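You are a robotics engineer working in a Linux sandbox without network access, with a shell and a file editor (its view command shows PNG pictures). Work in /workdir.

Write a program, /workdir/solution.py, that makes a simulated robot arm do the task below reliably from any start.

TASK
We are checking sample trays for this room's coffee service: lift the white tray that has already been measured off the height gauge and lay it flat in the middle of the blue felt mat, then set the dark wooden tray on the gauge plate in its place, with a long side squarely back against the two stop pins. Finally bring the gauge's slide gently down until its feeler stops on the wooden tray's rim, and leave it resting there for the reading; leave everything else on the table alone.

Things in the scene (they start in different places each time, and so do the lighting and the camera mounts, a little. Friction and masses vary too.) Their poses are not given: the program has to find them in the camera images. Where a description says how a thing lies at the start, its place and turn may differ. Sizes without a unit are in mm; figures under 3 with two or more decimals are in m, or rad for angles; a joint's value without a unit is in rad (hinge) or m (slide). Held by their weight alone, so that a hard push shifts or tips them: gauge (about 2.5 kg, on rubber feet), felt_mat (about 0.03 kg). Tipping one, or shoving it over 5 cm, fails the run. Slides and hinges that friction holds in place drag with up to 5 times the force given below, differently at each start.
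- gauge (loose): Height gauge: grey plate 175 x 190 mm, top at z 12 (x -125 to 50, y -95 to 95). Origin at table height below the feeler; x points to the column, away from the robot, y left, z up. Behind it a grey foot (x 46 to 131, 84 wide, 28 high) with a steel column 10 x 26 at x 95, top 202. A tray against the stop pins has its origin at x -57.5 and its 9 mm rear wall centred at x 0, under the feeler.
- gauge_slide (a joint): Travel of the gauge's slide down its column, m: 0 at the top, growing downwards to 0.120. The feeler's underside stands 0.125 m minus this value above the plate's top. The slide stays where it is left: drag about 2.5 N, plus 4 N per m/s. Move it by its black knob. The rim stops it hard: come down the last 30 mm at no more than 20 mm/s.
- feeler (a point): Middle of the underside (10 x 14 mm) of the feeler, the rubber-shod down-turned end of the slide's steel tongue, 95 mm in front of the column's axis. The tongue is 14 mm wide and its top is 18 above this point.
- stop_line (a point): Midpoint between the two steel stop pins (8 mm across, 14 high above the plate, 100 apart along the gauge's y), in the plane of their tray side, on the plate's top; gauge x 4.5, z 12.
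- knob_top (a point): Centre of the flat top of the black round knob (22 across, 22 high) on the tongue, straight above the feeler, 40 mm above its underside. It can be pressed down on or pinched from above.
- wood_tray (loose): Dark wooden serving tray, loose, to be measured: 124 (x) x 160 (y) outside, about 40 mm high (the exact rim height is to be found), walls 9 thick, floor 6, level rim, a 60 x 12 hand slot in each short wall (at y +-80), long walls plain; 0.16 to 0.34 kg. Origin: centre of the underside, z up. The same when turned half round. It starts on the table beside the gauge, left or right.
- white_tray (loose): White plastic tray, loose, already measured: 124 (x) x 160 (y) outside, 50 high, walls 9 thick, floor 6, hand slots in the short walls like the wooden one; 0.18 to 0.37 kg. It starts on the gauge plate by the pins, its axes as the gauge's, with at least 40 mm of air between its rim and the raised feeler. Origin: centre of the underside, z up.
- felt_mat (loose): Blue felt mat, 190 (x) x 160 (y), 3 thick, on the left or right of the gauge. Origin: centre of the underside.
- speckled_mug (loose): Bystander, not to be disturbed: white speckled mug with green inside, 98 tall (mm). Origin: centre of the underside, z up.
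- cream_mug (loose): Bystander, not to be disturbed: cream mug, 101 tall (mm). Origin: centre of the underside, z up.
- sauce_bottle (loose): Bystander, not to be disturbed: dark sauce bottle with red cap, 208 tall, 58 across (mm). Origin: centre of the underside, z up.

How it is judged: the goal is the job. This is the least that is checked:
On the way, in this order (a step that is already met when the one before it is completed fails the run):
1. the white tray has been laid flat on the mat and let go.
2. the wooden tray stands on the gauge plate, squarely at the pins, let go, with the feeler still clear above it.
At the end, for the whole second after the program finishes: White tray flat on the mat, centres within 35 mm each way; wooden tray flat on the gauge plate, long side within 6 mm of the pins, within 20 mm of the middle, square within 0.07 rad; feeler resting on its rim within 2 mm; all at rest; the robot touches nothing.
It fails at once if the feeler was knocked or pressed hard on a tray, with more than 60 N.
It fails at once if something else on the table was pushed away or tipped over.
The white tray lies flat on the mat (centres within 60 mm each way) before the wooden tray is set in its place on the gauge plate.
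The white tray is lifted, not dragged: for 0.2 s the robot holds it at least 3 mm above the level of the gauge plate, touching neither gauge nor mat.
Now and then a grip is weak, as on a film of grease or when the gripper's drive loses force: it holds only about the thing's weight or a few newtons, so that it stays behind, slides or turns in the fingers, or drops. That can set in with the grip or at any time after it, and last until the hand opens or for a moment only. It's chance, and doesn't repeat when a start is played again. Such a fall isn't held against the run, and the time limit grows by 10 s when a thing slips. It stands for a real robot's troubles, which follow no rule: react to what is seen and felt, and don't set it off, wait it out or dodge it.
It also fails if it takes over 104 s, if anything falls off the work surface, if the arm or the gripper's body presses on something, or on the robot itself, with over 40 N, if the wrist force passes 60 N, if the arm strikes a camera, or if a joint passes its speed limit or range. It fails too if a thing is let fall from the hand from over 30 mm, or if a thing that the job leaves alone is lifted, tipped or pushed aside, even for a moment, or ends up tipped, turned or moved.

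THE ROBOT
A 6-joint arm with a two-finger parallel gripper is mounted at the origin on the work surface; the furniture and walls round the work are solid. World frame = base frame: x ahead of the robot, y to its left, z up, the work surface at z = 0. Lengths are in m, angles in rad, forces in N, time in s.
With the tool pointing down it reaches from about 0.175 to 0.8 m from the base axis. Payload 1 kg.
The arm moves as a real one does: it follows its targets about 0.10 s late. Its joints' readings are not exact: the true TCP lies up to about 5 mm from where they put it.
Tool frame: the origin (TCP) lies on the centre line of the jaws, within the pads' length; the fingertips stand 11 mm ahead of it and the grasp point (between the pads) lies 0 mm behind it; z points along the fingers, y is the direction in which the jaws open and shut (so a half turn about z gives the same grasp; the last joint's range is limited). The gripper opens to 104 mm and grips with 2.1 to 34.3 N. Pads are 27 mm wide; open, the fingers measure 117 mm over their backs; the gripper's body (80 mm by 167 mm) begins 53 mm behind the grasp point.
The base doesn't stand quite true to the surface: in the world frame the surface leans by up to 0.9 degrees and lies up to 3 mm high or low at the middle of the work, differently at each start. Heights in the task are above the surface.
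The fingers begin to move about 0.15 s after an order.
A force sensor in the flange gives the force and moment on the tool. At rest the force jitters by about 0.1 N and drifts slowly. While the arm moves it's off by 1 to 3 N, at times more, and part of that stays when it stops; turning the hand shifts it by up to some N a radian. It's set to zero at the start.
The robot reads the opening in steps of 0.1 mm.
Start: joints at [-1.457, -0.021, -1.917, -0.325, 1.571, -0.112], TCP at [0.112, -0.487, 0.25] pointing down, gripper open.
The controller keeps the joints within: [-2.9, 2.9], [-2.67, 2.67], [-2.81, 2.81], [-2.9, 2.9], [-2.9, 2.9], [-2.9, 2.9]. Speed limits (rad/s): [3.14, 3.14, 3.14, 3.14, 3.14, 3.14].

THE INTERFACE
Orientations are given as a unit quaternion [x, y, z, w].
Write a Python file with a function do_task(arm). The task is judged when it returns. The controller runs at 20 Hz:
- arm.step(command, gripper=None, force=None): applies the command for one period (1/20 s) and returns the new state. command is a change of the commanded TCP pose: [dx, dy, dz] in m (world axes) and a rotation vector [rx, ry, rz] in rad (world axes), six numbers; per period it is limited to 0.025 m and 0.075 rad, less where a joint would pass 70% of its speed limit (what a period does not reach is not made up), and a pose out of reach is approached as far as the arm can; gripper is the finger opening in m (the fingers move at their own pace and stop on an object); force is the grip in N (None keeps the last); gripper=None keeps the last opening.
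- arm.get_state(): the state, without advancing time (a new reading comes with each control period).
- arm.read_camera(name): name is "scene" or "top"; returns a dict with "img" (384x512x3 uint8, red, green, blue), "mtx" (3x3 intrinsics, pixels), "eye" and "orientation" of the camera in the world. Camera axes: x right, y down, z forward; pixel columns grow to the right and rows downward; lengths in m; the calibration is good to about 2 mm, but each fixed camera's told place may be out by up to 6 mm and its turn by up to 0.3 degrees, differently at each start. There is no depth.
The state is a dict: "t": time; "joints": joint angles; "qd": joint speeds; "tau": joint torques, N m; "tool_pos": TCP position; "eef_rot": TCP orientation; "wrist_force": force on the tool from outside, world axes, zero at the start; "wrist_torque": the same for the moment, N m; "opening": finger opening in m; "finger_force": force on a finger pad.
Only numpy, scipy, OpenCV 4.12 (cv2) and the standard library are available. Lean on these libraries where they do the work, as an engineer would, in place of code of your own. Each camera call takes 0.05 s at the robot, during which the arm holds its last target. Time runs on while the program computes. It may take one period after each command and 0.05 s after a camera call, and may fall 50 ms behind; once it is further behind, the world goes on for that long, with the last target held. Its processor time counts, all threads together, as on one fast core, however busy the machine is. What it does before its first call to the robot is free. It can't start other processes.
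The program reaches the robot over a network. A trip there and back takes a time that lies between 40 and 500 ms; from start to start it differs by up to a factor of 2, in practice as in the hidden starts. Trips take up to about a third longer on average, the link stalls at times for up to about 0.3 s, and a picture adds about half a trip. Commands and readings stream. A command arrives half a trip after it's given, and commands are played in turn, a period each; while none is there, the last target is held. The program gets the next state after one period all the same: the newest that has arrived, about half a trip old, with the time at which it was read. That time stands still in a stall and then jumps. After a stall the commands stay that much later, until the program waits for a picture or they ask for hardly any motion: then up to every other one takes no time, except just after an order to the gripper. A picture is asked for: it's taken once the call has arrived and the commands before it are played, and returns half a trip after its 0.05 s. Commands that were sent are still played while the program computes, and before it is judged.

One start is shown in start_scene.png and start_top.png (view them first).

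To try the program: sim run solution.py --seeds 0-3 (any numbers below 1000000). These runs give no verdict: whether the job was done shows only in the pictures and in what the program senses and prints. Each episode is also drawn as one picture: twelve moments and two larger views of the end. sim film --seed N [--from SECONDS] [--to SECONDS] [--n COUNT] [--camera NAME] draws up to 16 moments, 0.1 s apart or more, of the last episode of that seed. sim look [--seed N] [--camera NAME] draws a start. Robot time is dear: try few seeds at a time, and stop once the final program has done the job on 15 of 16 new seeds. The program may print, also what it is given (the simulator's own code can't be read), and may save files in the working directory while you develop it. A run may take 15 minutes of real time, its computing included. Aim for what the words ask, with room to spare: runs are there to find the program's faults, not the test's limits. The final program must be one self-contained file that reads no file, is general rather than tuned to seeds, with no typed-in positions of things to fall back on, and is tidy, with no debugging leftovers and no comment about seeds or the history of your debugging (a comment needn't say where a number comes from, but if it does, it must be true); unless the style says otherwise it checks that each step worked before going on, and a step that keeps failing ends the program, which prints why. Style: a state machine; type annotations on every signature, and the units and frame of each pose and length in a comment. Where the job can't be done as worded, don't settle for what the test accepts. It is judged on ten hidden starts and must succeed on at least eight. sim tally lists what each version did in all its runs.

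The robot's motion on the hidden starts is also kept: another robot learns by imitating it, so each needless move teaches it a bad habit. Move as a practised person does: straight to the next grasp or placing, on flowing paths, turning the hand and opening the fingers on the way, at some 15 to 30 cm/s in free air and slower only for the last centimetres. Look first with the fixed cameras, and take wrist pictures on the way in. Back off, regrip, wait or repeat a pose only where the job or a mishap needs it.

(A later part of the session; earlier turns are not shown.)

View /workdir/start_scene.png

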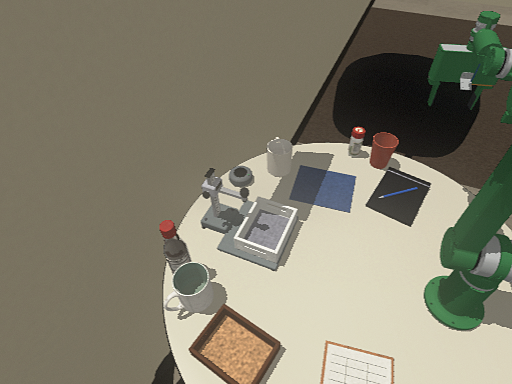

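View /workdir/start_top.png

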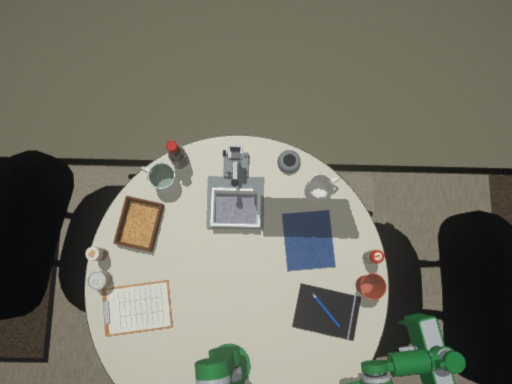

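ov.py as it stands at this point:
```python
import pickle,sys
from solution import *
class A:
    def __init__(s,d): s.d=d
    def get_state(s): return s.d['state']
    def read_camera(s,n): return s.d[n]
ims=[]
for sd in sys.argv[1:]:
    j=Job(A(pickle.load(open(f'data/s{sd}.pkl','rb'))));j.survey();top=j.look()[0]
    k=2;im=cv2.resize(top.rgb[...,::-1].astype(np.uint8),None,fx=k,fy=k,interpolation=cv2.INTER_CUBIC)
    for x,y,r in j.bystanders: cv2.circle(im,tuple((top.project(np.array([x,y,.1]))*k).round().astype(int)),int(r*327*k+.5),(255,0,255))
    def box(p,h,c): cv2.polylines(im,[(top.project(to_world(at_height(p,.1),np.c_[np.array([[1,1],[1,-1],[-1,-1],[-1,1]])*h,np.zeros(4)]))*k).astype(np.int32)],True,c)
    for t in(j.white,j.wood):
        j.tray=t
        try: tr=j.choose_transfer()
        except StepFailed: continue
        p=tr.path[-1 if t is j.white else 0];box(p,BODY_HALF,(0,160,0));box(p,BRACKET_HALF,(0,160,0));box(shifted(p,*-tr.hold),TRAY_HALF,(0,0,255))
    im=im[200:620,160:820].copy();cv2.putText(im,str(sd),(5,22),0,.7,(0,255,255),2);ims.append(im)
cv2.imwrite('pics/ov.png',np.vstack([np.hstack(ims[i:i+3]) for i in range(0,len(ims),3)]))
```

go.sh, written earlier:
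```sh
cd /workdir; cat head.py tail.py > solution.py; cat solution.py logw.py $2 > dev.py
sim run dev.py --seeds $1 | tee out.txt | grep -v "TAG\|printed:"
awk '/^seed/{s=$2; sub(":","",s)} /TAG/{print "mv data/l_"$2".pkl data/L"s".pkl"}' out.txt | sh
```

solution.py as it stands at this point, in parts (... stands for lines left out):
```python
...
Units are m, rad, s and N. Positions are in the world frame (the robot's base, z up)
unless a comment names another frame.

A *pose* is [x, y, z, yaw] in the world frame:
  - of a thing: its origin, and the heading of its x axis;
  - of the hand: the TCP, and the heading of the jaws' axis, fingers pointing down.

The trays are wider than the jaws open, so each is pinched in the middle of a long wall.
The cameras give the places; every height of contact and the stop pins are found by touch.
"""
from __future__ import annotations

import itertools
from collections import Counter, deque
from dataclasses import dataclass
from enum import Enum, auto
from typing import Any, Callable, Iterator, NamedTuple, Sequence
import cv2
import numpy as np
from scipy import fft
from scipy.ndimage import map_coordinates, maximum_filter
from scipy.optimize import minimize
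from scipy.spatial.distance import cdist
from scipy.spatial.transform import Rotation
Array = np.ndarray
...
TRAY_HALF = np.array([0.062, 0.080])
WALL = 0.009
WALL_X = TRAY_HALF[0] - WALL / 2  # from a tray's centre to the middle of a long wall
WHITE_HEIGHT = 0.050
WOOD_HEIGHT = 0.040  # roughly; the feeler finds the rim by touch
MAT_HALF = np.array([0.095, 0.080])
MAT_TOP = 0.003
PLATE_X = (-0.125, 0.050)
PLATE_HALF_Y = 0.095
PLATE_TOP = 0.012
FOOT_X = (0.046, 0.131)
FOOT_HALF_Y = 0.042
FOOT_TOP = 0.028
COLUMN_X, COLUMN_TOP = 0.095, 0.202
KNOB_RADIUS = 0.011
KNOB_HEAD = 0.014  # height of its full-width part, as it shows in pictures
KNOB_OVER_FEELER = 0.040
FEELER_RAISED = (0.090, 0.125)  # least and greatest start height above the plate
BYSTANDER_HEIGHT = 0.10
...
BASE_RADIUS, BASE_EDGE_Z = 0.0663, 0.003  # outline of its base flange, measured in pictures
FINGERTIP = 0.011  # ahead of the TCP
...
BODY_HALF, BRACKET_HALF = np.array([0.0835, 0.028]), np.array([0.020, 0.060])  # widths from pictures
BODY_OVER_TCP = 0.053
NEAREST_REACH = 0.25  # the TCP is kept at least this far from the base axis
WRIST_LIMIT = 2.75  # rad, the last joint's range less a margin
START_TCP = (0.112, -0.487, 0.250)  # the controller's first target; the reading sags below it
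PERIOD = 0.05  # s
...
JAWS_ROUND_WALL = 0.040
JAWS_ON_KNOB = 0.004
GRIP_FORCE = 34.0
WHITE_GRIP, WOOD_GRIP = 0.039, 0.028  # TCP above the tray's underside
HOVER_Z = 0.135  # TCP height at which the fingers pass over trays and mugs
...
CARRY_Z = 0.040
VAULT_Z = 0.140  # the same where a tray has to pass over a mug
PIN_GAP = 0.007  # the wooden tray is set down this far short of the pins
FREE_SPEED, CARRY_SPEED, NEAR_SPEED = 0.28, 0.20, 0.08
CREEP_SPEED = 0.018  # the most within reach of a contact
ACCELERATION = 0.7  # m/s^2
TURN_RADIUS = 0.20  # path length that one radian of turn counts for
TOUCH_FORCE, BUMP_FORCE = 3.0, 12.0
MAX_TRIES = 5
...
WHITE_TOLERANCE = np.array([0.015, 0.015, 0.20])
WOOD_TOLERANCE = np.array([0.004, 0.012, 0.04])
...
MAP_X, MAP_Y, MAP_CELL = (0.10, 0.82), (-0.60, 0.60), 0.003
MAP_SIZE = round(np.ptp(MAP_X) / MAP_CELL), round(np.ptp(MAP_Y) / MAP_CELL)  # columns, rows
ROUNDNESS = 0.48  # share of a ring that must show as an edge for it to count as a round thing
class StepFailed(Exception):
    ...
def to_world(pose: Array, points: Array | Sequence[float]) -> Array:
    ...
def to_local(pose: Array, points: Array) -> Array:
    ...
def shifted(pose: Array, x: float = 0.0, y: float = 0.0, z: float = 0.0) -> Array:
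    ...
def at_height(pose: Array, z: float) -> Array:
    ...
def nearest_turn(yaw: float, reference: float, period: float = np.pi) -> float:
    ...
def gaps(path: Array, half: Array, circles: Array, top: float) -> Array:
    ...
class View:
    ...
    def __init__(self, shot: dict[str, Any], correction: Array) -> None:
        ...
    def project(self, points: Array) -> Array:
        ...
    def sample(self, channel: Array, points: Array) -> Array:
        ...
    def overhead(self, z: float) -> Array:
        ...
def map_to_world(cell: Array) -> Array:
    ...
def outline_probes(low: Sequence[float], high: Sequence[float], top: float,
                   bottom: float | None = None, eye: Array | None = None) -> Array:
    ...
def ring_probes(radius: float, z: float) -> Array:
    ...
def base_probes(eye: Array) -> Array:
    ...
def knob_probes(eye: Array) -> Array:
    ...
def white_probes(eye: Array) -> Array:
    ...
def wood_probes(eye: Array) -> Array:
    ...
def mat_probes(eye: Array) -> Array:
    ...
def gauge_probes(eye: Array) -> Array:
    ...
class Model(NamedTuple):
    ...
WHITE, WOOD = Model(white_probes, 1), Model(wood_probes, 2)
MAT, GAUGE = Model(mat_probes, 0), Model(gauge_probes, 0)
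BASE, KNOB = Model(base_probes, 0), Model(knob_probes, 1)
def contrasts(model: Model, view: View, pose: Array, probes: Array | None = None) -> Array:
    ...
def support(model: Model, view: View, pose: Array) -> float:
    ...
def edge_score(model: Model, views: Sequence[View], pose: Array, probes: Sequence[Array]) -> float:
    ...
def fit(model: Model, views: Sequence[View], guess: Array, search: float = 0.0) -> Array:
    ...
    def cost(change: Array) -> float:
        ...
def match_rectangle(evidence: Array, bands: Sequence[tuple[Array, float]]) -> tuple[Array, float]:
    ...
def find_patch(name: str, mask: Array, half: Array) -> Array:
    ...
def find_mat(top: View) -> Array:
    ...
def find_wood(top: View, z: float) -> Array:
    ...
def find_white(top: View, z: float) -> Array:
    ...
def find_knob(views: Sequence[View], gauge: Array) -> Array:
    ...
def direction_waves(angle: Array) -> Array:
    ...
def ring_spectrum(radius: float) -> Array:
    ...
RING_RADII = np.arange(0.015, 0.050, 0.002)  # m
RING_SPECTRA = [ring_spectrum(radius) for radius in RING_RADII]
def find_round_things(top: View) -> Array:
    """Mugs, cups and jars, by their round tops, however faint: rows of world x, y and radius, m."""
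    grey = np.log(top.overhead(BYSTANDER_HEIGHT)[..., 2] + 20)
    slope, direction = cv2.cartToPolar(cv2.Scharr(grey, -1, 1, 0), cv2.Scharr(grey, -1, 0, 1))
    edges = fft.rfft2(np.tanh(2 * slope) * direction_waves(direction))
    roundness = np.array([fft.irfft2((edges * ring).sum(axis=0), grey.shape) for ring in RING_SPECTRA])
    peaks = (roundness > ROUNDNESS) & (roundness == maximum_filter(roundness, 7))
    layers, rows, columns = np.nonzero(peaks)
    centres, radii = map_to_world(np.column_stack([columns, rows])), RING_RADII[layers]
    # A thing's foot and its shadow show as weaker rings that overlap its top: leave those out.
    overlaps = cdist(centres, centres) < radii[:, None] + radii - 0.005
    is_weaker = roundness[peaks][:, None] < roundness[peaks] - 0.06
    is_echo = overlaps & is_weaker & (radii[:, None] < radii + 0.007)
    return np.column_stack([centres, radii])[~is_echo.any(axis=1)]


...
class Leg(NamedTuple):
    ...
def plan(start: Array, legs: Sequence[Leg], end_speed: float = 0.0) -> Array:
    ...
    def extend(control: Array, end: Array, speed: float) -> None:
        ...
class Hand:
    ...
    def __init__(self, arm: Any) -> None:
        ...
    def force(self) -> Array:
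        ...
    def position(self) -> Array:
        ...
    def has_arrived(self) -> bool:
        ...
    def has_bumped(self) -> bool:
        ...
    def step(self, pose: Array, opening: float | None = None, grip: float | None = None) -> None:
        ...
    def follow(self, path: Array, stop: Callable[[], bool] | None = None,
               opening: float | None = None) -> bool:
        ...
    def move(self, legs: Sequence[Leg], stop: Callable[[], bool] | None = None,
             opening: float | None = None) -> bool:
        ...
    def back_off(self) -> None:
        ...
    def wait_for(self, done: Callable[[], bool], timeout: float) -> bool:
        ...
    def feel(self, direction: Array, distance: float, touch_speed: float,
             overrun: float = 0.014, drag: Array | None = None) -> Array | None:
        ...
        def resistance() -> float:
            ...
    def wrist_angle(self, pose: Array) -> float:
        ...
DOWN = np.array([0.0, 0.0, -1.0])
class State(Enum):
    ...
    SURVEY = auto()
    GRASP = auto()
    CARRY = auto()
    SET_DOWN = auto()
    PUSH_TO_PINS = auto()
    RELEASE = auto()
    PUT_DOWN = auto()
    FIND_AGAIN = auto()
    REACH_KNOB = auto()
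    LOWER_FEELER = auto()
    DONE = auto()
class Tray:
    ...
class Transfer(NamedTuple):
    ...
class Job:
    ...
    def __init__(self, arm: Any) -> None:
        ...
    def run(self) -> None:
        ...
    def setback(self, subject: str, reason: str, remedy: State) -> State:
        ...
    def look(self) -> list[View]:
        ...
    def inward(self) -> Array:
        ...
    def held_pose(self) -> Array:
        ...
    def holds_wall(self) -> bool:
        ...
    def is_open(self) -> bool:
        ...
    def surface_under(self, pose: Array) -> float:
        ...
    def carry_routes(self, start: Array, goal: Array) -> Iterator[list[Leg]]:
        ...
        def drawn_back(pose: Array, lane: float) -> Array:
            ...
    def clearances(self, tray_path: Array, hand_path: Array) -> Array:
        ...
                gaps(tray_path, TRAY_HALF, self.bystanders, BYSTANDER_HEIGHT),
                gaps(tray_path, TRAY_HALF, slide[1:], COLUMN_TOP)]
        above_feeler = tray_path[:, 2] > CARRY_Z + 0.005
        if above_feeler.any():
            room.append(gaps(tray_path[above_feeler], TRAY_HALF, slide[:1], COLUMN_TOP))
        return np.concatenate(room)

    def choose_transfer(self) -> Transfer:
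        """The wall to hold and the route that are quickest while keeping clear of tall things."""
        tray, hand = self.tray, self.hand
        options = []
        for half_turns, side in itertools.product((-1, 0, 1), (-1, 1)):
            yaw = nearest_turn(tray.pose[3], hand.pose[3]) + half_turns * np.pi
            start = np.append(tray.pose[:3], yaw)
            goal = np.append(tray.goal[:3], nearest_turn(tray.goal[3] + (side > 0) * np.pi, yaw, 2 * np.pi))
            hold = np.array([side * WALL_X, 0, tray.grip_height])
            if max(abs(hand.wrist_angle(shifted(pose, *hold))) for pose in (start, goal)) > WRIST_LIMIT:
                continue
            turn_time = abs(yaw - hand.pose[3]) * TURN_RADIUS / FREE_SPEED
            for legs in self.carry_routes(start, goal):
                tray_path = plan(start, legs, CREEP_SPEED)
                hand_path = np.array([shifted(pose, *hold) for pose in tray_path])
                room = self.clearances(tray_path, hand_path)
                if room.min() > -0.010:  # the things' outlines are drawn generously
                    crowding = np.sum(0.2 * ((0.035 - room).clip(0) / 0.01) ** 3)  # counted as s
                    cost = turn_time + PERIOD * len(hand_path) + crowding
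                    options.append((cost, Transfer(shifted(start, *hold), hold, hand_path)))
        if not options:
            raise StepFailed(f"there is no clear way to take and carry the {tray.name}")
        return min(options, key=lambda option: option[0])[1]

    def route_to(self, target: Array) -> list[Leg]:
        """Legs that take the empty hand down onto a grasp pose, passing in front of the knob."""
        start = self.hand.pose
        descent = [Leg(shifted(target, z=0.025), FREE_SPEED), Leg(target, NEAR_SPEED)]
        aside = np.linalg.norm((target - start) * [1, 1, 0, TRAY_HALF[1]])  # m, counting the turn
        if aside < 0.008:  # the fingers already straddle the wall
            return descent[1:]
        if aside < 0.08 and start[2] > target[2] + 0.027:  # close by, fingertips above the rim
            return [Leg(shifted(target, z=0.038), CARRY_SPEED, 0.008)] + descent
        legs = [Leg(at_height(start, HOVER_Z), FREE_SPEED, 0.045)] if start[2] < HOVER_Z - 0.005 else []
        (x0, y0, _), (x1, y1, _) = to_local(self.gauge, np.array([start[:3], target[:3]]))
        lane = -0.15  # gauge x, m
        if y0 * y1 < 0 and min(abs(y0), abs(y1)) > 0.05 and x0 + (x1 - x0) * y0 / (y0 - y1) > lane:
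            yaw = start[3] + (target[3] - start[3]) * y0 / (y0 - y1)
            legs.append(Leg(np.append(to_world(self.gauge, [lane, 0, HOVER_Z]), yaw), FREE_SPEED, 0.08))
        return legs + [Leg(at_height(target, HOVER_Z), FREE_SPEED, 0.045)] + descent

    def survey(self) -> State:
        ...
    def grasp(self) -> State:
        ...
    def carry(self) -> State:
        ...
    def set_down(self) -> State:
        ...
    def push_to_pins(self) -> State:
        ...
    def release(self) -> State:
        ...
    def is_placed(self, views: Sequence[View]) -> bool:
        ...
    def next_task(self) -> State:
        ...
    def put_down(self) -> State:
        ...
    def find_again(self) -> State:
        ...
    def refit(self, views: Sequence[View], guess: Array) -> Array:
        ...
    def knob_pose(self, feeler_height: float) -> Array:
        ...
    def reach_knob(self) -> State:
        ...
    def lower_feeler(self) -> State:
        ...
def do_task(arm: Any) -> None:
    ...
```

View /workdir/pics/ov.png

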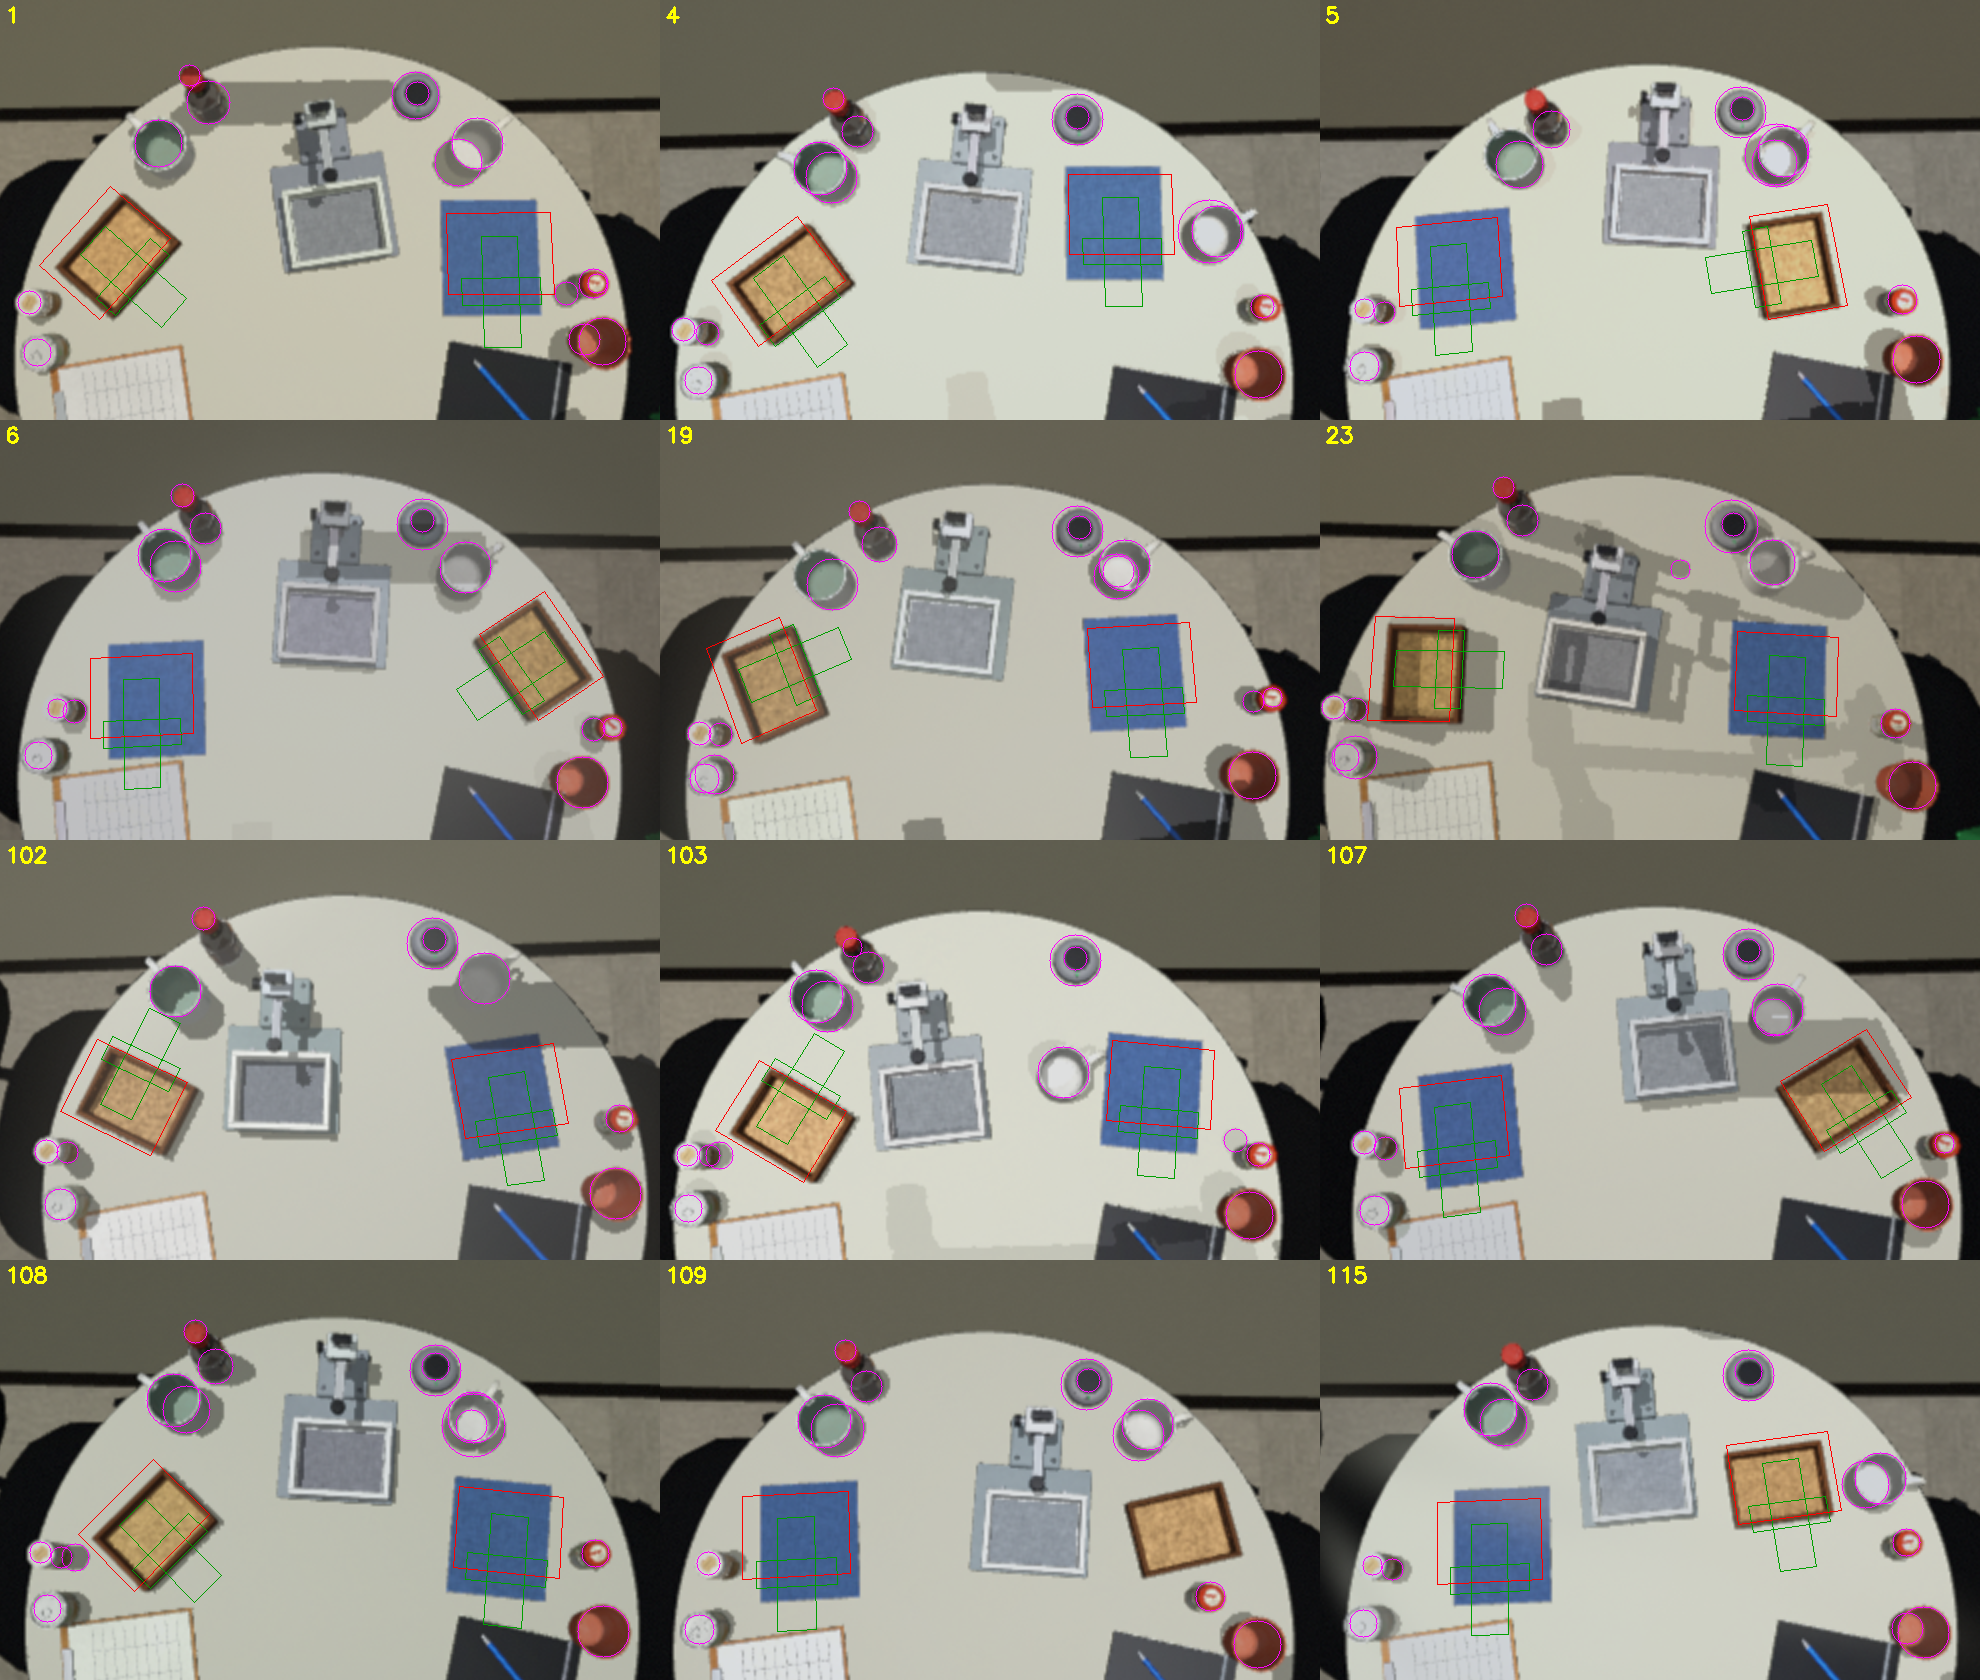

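```bash
cd /workdir; python - <<'E'
s=open('head.py').read()
def sub(a,b,new):
    global s
    i=s.index(a);j=s.index(b,i);s=s[:i]+new+s[j:]
s=s[:s.index("    # A thing's foot and")]+'''    # A thing also shows a ring at its foot, nearer the camera, and a weaker one round its shadow.
    lead = roundness[peaks] - roundness[peaks][:, None]  # [i, j]: of ring j over ring i
    apart = cdist(centres, centres)
    may_belong = (apart > 0.010) & (radii[:, None] < radii + 0.007)
    as_feet = top.eye[:2] + (centres - top.eye[:2]) * top.eye[2] / (top.eye[2] - 0.8 * BYSTANDER_HEIGHT)
    is_foot = np.any(may_belong & (cdist(as_feet, centres) < 0.014) & (lead > -0.15), axis=1)
    is_shadow = np.any(may_belong & (apart < radii[:, None] + radii) & (lead > 0.06) & ~is_foot, axis=1)
    return np.column_stack([centres, radii])[~(is_foot | is_shadow)]

'''
s=s.replace("pinched in the middle of a long wall","pinched by a long wall")
open('head.py','w').write(s)
s=open('tail.py').read()
sub("    def choose_transfer","    def route_to",'''    def transfers(self, off_centre: float) -> list[tuple[float, float, Transfer]]:
        """Ways to move the tray, held `off_centre` (m) along a long wall: cost (s), room (m), way."""
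        tray, hand = self.tray, self.hand
        options = []
        for half_turns, side in itertools.product((-1, 0, 1), (-1, 1)):
            yaw = nearest_turn(tray.pose[3], hand.pose[3]) + half_turns * np.pi
            goal_yaw = nearest_turn(tray.goal[3] + (side > 0) * np.pi, yaw, 2 * np.pi)
            start, goal = np.append(tray.pose[:3], yaw), np.append(tray.goal[:3], goal_yaw)
            hold = np.array([side * WALL_X, off_centre, tray.grip_height])
            if max(abs(hand.wrist_angle(shifted(pose, *hold))) for pose in (start, goal)) > WRIST_LIMIT:
                continue
            turn_time = abs(yaw - hand.pose[3]) * TURN_RADIUS / FREE_SPEED
            for legs in self.carry_routes(start, goal):
                tray_path = plan(start, legs, CREEP_SPEED)
                hand_path = np.array([shifted(pose, *hold) for pose in tray_path])
                room = self.clearances(tray_path, hand_path)
                crowding = np.sum(0.2 * ((0.035 - room).clip(0) / 0.01) ** 3)
                imbalance = 60 * abs(off_centre)
                cost = turn_time + PERIOD * len(hand_path) + crowding + imbalance
                options.append((cost, room.min(), Transfer(shifted(start, *hold), hold, hand_path)))
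        return options

    def choose_transfer(self) -> Transfer:
        """The quickest hold and route that keep clear of tall things; off-centre only if crowded."""
        options = self.transfers(0.0)
        if all(room < 0.015 for _, room, _ in options):
            options += self.transfers(-0.025) + self.transfers(0.025)
        # Outlines are drawn generously, so a slight overlap does not rule a way out.
        options = [option for option in options if option[1] > -0.012]
        if not options:
            raise StepFailed(f"there is no clear way to take and carry the {self.tray.name}")
        return min(options, key=lambda option: option[0])[2]

''')
open('tail.py','w').write(s)
E
cat head.py tail.py > solution.py; python mock.py; python ov.py 1 4 5 6 19 23 102 103 107 112 109 115
```

View /workdir/pics/ov.png

```text
  0 0.24 0.04  21mm 2.0s z 40 turn   4 /  27mm 2.6s z 40 turn  22 r0.32 j2.3 ||  21mm 2.0s z 40 turn   4 /  26mm 3.1s z 40 turn  22 r0.27 j2.3
  1 0.23 0.05  -1mm 2.2s z 40 turn  -8 /  27mm 3.0s z 40 turn -40 r0.35 j1.3 ||  -1mm 2.2s z 40 turn  -8 /  22mm 3.2s z 40 turn -40 r0.30 j1.3
  2 0.24 0.08  23mm 2.2s z 40 turn   9 /  27mm 3.3s z 40 turn  99 r0.32 j2.1 ||  23mm 2.2s z 40 turn   9 /   4mm 4.2s z140 turn -81 r0.28 j2.1
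  3 0.23 0.04  24mm 1.9s z 40 turn   5 /  26mm 3.2s z 40 turn  51 r0.28 j2.0 ||  24mm 1.9s z 40 turn   5 /  25mm 4.2s z140 turn  51 r0.29 j2.0
  4 0.24 0.04   6mm 2.1s z 40 turn   6 /  28mm 2.7s z 40 turn -43 r0.36 j1.6 ||   6mm 2.1s z 40 turn   6 /  20mm 3.1s z 40 turn -43 r0.29 j1.7
  5 0.23 0.05  23mm 2.6s z 40 turn   9 /  28mm 2.9s z 40 turn  78 r0.37 j2.4 ||  23mm 3.2s z 40 turn   9 /  28mm 2.9s z 40 turn  78 r0.29 j2.4
  6 0.23 0.05  21mm 2.4s z 40 turn   6 /  27mm 3.1s z 40 turn  53 r0.34 j2.1 ||  21mm 2.4s z 40 turn   6 /  27mm 5.0s z140 turn-127 r0.35 j2.1
  7 0.24 0.04  23mm 2.0s z 40 turn   5 /  28mm 2.9s z 40 turn -79 r0.36 j1.4 ||  23mm 2.0s z 40 turn   5 /  28mm 2.9s z 40 turn -79 r0.36 j1.4
  8 0.23 0.04  22mm 1.9s z 40 turn  -6 /  28mm 3.1s z 40 turn  97 r0.35 j2.0 ||  22mm 1.9s z 40 turn  -6 /  28mm 3.1s z 40 turn  97 r0.35 j2.0
  9 0.22 0.04  21mm 2.1s z 40 turn  -2 /  28mm 2.6s z 40 turn  45 r0.34 j1.9 ||  21mm 2.1s z 40 turn  -2 /  28mm 2.6s z 40 turn  45 r0.34 j1.9
 10 0.23 0.04  22mm 2.1s z 40 turn  12 /  27mm 2.3s z 40 turn -31 r0.34 j1.7 ||  22mm 2.1s z 40 turn  12 /  27mm 2.3s z 40 turn -31 r0.34 j1.7
 11 0.25 0.05  23mm 2.2s z 40 turn  13 /  27mm 2.8s z 40 turn -62 r0.35 j1.6 ||  23mm 2.2s z 40 turn  13 /  22mm 3.2s z 40 turn -62 r0.27 j1.6
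 12 0.23 0.14  23mm 2.3s z 40 turn   5 /  28mm 3.5s z 40 turn-119 r0.36 j1.6 ||  18mm 2.3s z 40 turn   5 STOP r0.38 j1.6
 13 0.24 0.05  23mm 2.4s z 40 turn   4 /  28mm 2.9s z 40 turn -70 r0.35 j1.6 ||  23mm 2.4s z 40 turn   4 /  28mm 2.9s z 40 turn -70 r0.35 j1.6
 14 0.24 0.05  24mm 2.0s z 40 turn   3 /  28mm 3.0s z 40 turn -26 r0.31 j2.2 ||  24mm 2.0s z 40 turn   3 /  28mm 3.4s z 40 turn -26 r0.29 j2.2
 15 0.25 0.05  23mm 2.0s z 40 turn  14 /  28mm 2.5s z 40 turn  -1 r0.35 j2.2 ||  23mm 2.0s z 40 turn  14 /  28mm 2.5s z 40 turn  -1 r0.35 j2.2
 16 0.25 0.04  22mm 1.9s z 40 turn   9 /  28mm 2.1s z 40 turn -16 r0.33 j1.8 ||  22mm 1.9s z 40 turn   9 /  26mm 2.1s z 40 turn -16 r0.33 j1.8
 17 0.23 0.05  23mm 2.0s z 40 turn  -4 /  28mm 2.5s z 40 turn  15 r0.35 j2.4 ||  23mm 2.0s z 40 turn  -4 /  28mm 2.5s z 40 turn  15 r0.35 j2.4
 18 0.24 0.04  23mm 1.8s z 40 turn   1 /  27mm 3.7s z 40 turn-122 r0.34 j1.6 ||  23mm 1.8s z 40 turn   1 STOP r0.34 j1.6
 19 0.23 0.09  23mm 2.4s z 40 turn   9 /  27mm 3.6s z 40 turn-120 r0.34 j1.7 ||  23mm 2.4s z 40 turn   9 /  17mm 3.9s z140 turn  60 r0.34 j1.7
 20 0.24 0.05  24mm 2.5s z 40 turn   3 /  28mm 3.0s z 40 turn  52 r0.37 j2.1 ||  24mm 2.9s z 40 turn   3 /  28mm 3.0s z 40 turn  52 r0.31 j2.1
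 21 0.22 0.13  20mm 1.9s z 40 turn  10 /  27mm 3.8s z 40 turn  98 r0.31 j2.1 ||  20mm 1.9s z 40 turn  10 /  26mm 4.1s z 40 turn  98 r0.25 j2.1
 22 0.23 0.04  22mm 2.5s z 40 turn   1 /  28mm 2.1s z 40 turn   2 r0.34 j2.1 ||  22mm 2.8s z 40 turn   1 /  28mm 2.1s z 40 turn   2 r0.31 j2.1
 23 0.23 0.03  23mm 2.4s z 40 turn   5 /  25mm 3.2s z 40 turn -98 r0.31 j1.7 ||  23mm 2.4s z 40 turn   5 /  21mm 3.3s z 40 turn -98 r0.31 j1.7
100 0.23 0.05  21mm 2.1s z 40 turn   8 /  28mm 3.1s z 40 turn  62 r0.35 j2.2 ||  21mm 2.1s z 40 turn   8 /  28mm 4.8s z140 turn-118 r0.35 j2.1
101 0.22 0.04  24mm 1.8s z 40 turn  -0 /  27mm 2.8s z 40 turn  68 r0.30 j2.3 ||  24mm 1.8s z 40 turn  -0 /  27mm 2.8s z 40 turn  68 r0.30 j2.3
102 0.22 0.04  21mm 2.7s z 40 turn  10 /  21mm 2.3s z 40 turn  24 r0.30 j2.7 ||  21mm 4.0s z140 turn  10 /  21mm 2.3s z 40 turn  24 r0.29 j2.7
103 0.23 0.04  21mm 4.0s z140 turn -12 /  25mm 2.3s z 40 turn  36 r0.28 j2.7 ||  21mm 4.0s z140 turn -12 /  25mm 2.3s z 40 turn  36 r0.28 j2.7
104 0.23 0.05  21mm 2.4s z 40 turn   6 /  27mm 2.4s z 40 turn   4 r0.31 j2.2 ||  21mm 2.4s z 40 turn   6 /  27mm 2.4s z 40 turn   4 r0.31 j2.2
105 0.23 0.04  22mm 2.1s z 40 turn  -0 /  27mm 2.6s z 40 turn  10 r0.34 j2.2 ||  22mm 2.1s z 40 turn  -0 /  27mm 2.7s z 40 turn  10 r0.32 j2.2
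106 0.22 0.09  23mm 2.2s z 40 turn  -5 /  27mm 3.6s z 40 turn 118 r0.37 j2.2 ||  23mm 2.2s z 40 turn  -5 /   6mm 4.7s z140 turn 118 r0.35 j2.2
107 0.23 0.03  22mm 2.7s z 40 turn   2 /  21mm 2.5s z 40 turn -26 r0.34 j2.1 ||  22mm 3.1s z 40 turn   2 /  21mm 2.5s z 40 turn -26 r0.30 j2.1
108 0.23 0.04  23mm 2.4s z 40 turn  -2 /  28mm 2.8s z 40 turn -50 r0.34 j1.5 ||  23mm 2.4s z 40 turn  -2 /  28mm 3.9s z140 turn -50 r0.34 j1.5
109 0.24 0.12  23mm 2.7s z 40 turn   7 /  -2mm 4.2s z 40 turn 163 r0.32 j2.1 ||  23mm 4.0s z140 turn   7 /  -2mm 4.2s z 40 turn 163 r0.28 j2.1
110 0.22 0.04  23mm 2.3s z 40 turn   2 /  28mm 3.0s z 40 turn  58 r0.36 j2.1 ||  23mm 2.3s z 40 turn   2 /  25mm 4.8s z140 turn-122 r0.36 j2.1
111 0.23 0.04  22mm 2.2s z 40 turn   3 /  27mm 2.4s z 40 turn  12 r0.31 j1.9 ||  22mm 2.2s z 40 turn   3 /  27mm 2.5s z 40 turn  12 r0.31 j1.9
112 0.23 0.03  24mm 2.6s z 40 turn   9 /  27mm 3.8s z 40 turn-142 r0.31 j1.8 ||  24mm 3.0s z 40 turn   9 /  27mm 3.8s z 40 turn-142 r0.29 j1.8
113 0.22 0.04  23mm 2.4s z 40 turn   1 /  27mm 2.6s z 40 turn  26 r0.35 j2.6 ||  23mm 2.4s z 40 turn   1 /  27mm 2.9s z 40 turn  26 r0.31 j2.6
114 0.23 0.05  22mm 2.2s z 40 turn   3 /  27mm 3.2s z 40 turn -59 r0.35 j1.3 ||  22mm 2.2s z 40 turn   3 /  27mm 4.9s z140 turn 121 r0.36 j1.9
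115 0.23 0.04  23mm 2.1s z 40 turn  -3 /  27mm 2.2s z 40 turn  -2 r0.36 j2.0 ||  23mm 2.1s z 40 turn  -3 /  27mm 2.2s z 40 turn  -2 r0.36 j2.0
```

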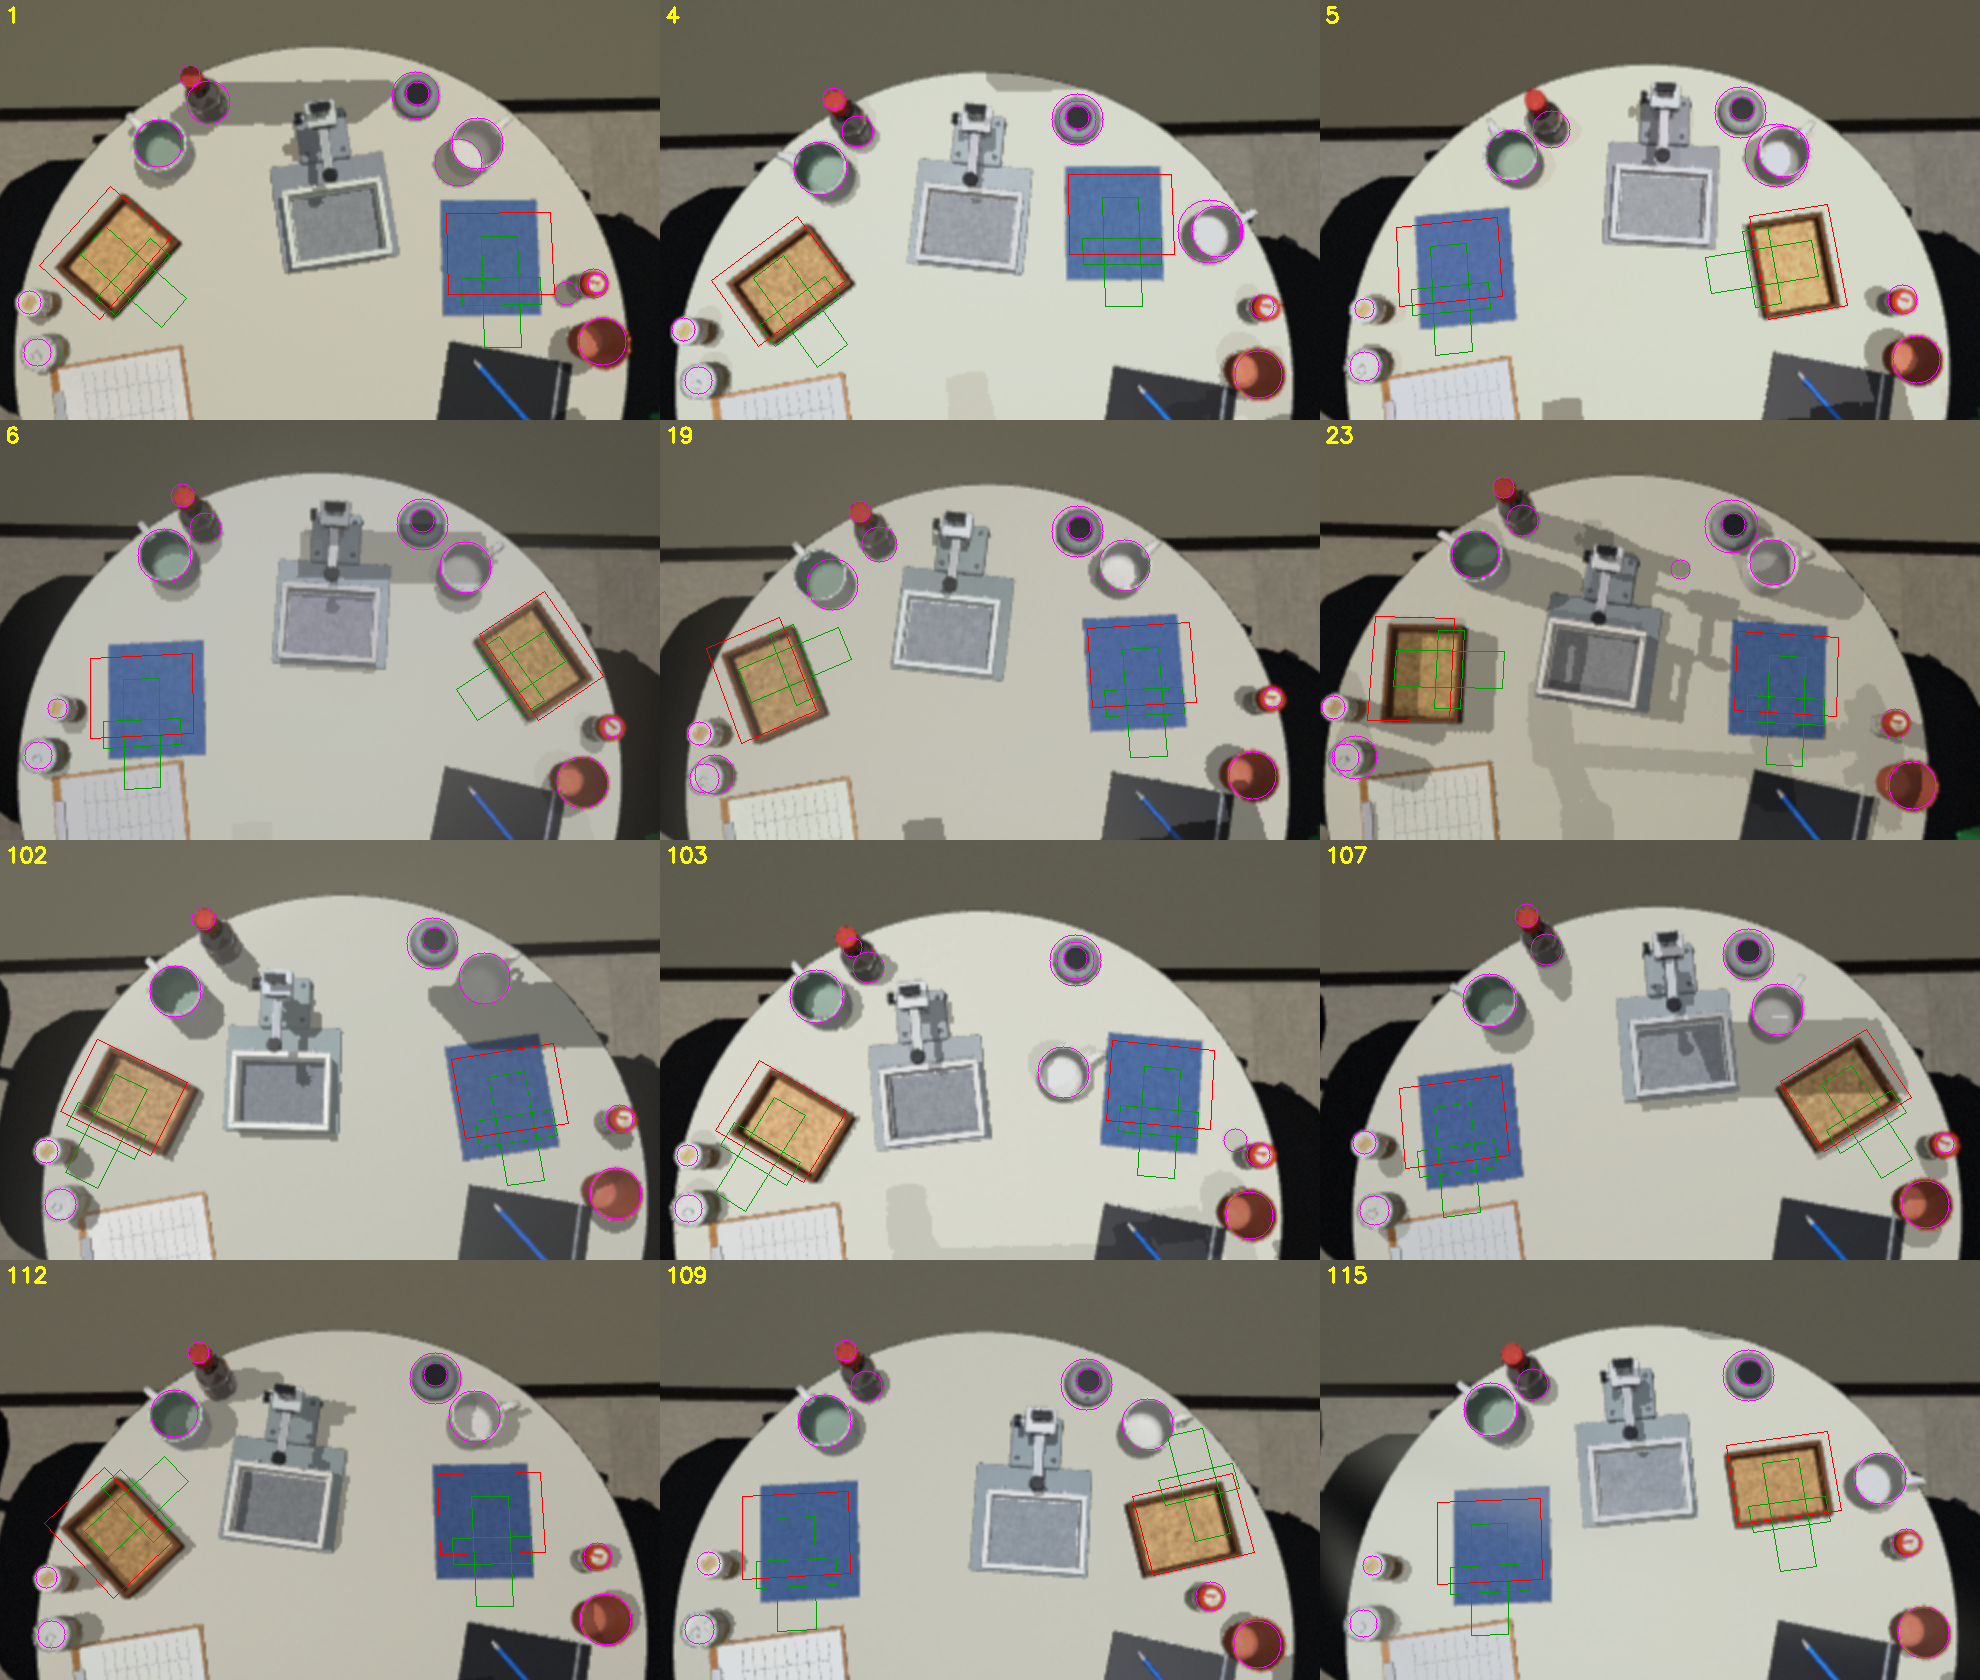

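```bash
cd /workdir; python - <<'E'
s=open('tail.py').read()
a='''        if all(room < 0.015 for _, room, _ in options):
            options += self.transfers(-0.025) + self.transfers(0.025)
'''
assert a in s
s=s.replace(a,'''        for off_centre, enough_room in ((0.025, 0.015), (0.050, 0.005)):  # m
            if all(room < enough_room for _, room, _ in options):
                options += self.transfers(-off_centre) + self.transfers(off_centre)
''')
open('tail.py','w').write(s)
E
sh go.sh 102-103; sh go.sh 109; sim tally | tail -2; python - <<'E'
import pickle,numpy as np
for sd in (102,103,109):
    log=pickle.load(open(f'/workdir/data/L{sd}.pkl','rb'))[0];print(sd,np.abs([l[3]['joints'] for l in log]).max(0).round(2))
E
sim film --seed 103 --from 4.5 --to 15.5 --n 12;  sim film --seed 109 --from 13 --to 24 --n 12
```

```text
seed 102: ran (35.12 s, 0.41 s of it while the program computed)
  peaks (forces smoothed over 0.04 s; joint_speed as a share of its limit): {'wrist_N': 19.02, 'joint_speed': 0.41}
    Done: the white tray is on the mat and the feeler rests on the wooden tray's rim.
     END white [0.5 1.6] 0.99 wood [0.1 1.4] 0.013 gauge-knob0 [-0.4  1.3] knobz 90
    survey@0.0 grasp@0.0 carry@4.8 set_down@7.5 release@9.8 grasp@10.9 carry@15.5 set_down@17.8 push_to_pins@20.3 release@23.1 reach_knob@24.0 lower_feeler@29.0
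seed 103: ran (34.74 s, 0.23 s of it while the program computed)
  peaks (forces smoothed over 0.04 s; joint_speed as a share of its limit): {'wrist_N': 16.28, 'joint_speed': 0.42}
    Done: the white tray is on the mat and the feeler rests on the wooden tray's rim.
     END white [-0.9  2.6] 0.87 wood [0.9 4.9] 0.012 gauge-knob0 [-0.3  0.6] knobz 90
    survey@0.0 grasp@0.0 carry@4.5 set_down@8.5 release@10.8 grasp@11.8 carry@16.0 set_down@18.1 push_to_pins@19.6 release@22.4 reach_knob@23.3 lower_feeler@28.3
seed 102 drawn, picture: /workdir/pics/film_76_102.png
seed 103 drawn, picture: /workdir/pics/film_76_103.png
2 run
seed 109: ran (36.76 s, 0.39 s of it while the program computed)
  peaks (forces smoothed over 0.04 s; joint_speed as a share of its limit): {'wrist_N': 28.41, 'joint_speed': 0.41}
    Done: the white tray is on the mat and the feeler rests on the wooden tray's rim.
     END white [-3.4  0.2] 0.9 wood [1.  2.4] 0.002 gauge-knob0 [-0.1 -1.7] knobz 91
    survey@0.0 grasp@0.0 carry@4.3 set_down@6.9 release@10.0 grasp@11.2 carry@15.8 set_down@20.0 push_to_pins@22.5 release@25.2 reach_knob@26.1 lower_feeler@31.2
seed 109 drawn, picture: /workdir/pics/film_77_109.png
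1 run
version 8, dev.py: 3 runs, on seeds 102-103,109; peak wrist force 28 N, highest fall 0 mm, largest shift of a thing to be left alone 0 mm
The program as it stands hasn't run.
102 [1.46 0.64 2.66 1.14 1.58 2.64]
103 [1.45 0.7  2.73 1.1  1.58 2.72]
109 [1.46 0.63 2.66 1.13 1.58 2.03]
picture: /workdir/pics/part_4_103.png
picture: /workdir/pics/part_5_109.png
```

View /workdir/pics/part_4_103.png

View /workdir/pics/part_5_109.png

```bash
cd /workdir; python - <<'E'
import pickle,numpy as np,glob
X=[]
for f in glob.glob('data/L*.pkl'):
    for l in pickle.load(open(f,'rb'))[0]:
        s=l[3];X.append([np.hypot(*s['tool_pos'][:2]),s['tool_pos'][2],s['joints'][2]])
X=np.array(X);print(X[X[:,2].argmin()],X[X[:,0].argmin()]);X=X[X[:,0]<.42]
B=lambda r,z:np.c_[r*0+1,r,z,r*r,z*z,r*z]
c=np.linalg.lstsq(B(X[:,0],X[:,1]),np.cos(X[:,2]),rcond=None)[0];print(np.abs(np.arccos(B(X[:,0],X[:,1])@c)+X[:,2]).max())
for z in(.07,.135,.18): print(z,np.arccos(B(np.array([.23,.24,.25,.26,.27,.28]),np.full(6,z))@c).round(2))
E
```

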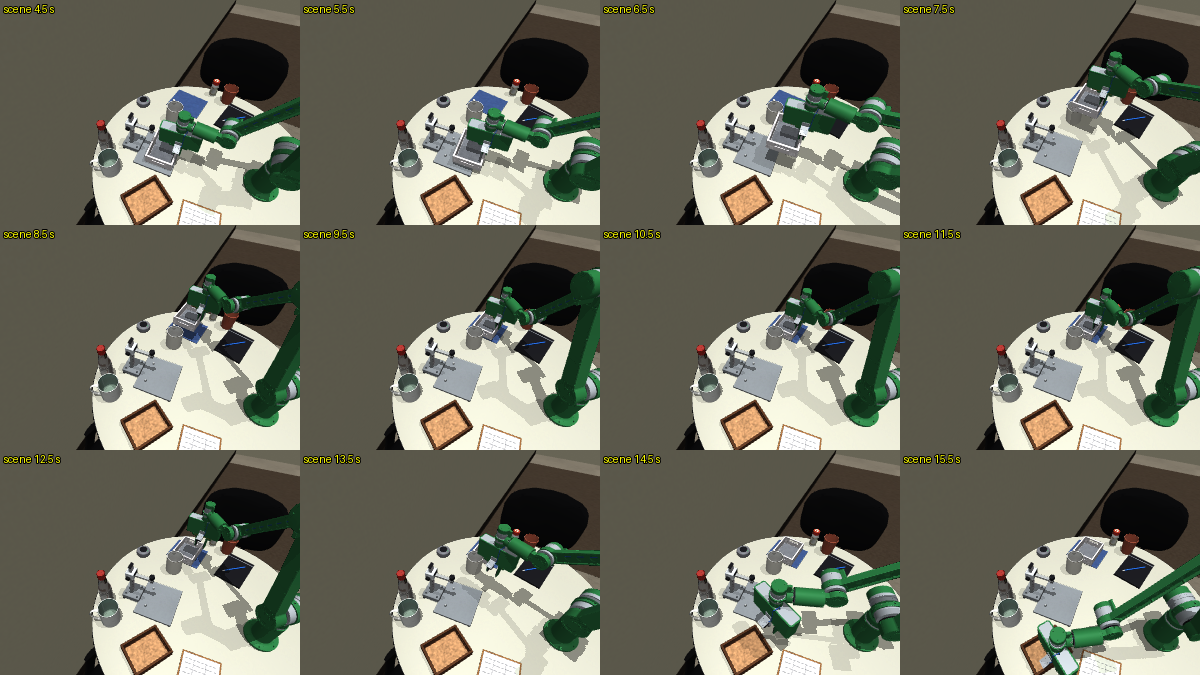

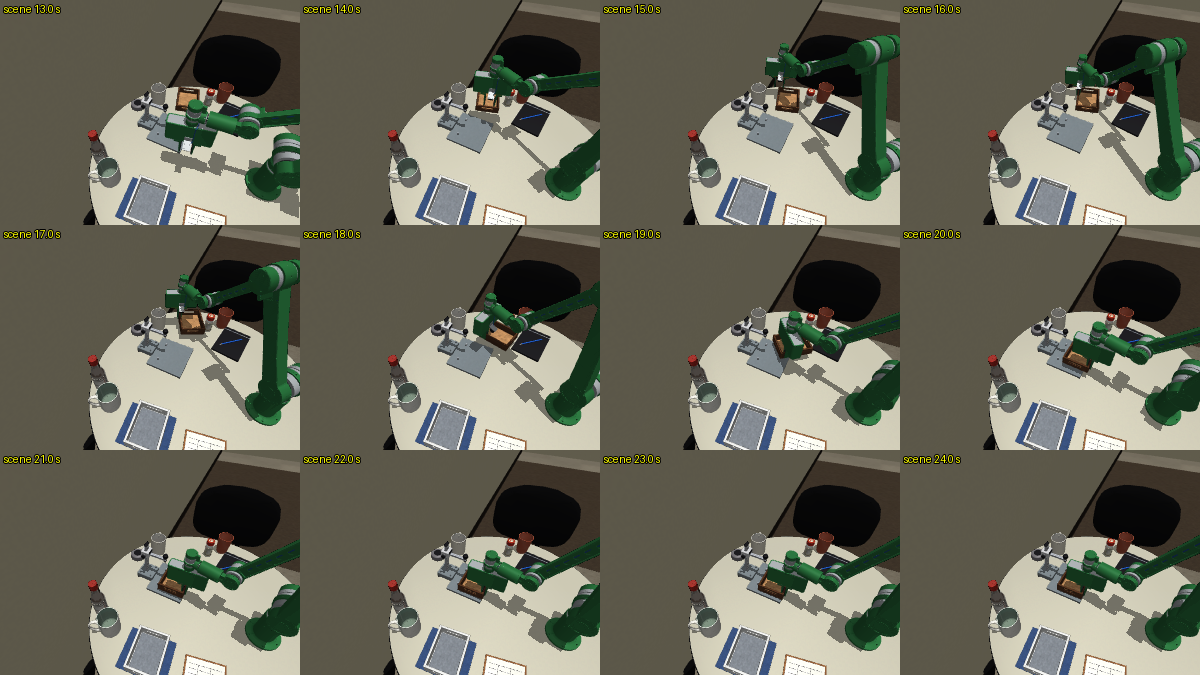

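```text
[ 0.26979892  0.10922386 -2.74435549] [ 0.26979892  0.10922386 -2.74435549]
0.009597342878578274
0.07 [2.9  2.88 2.86 2.83 2.81 2.78]
0.135 [2.75 2.74 2.72 2.71 2.69 2.67]
0.18 [2.63 2.62 2.61 2.6  2.58 2.57]
```

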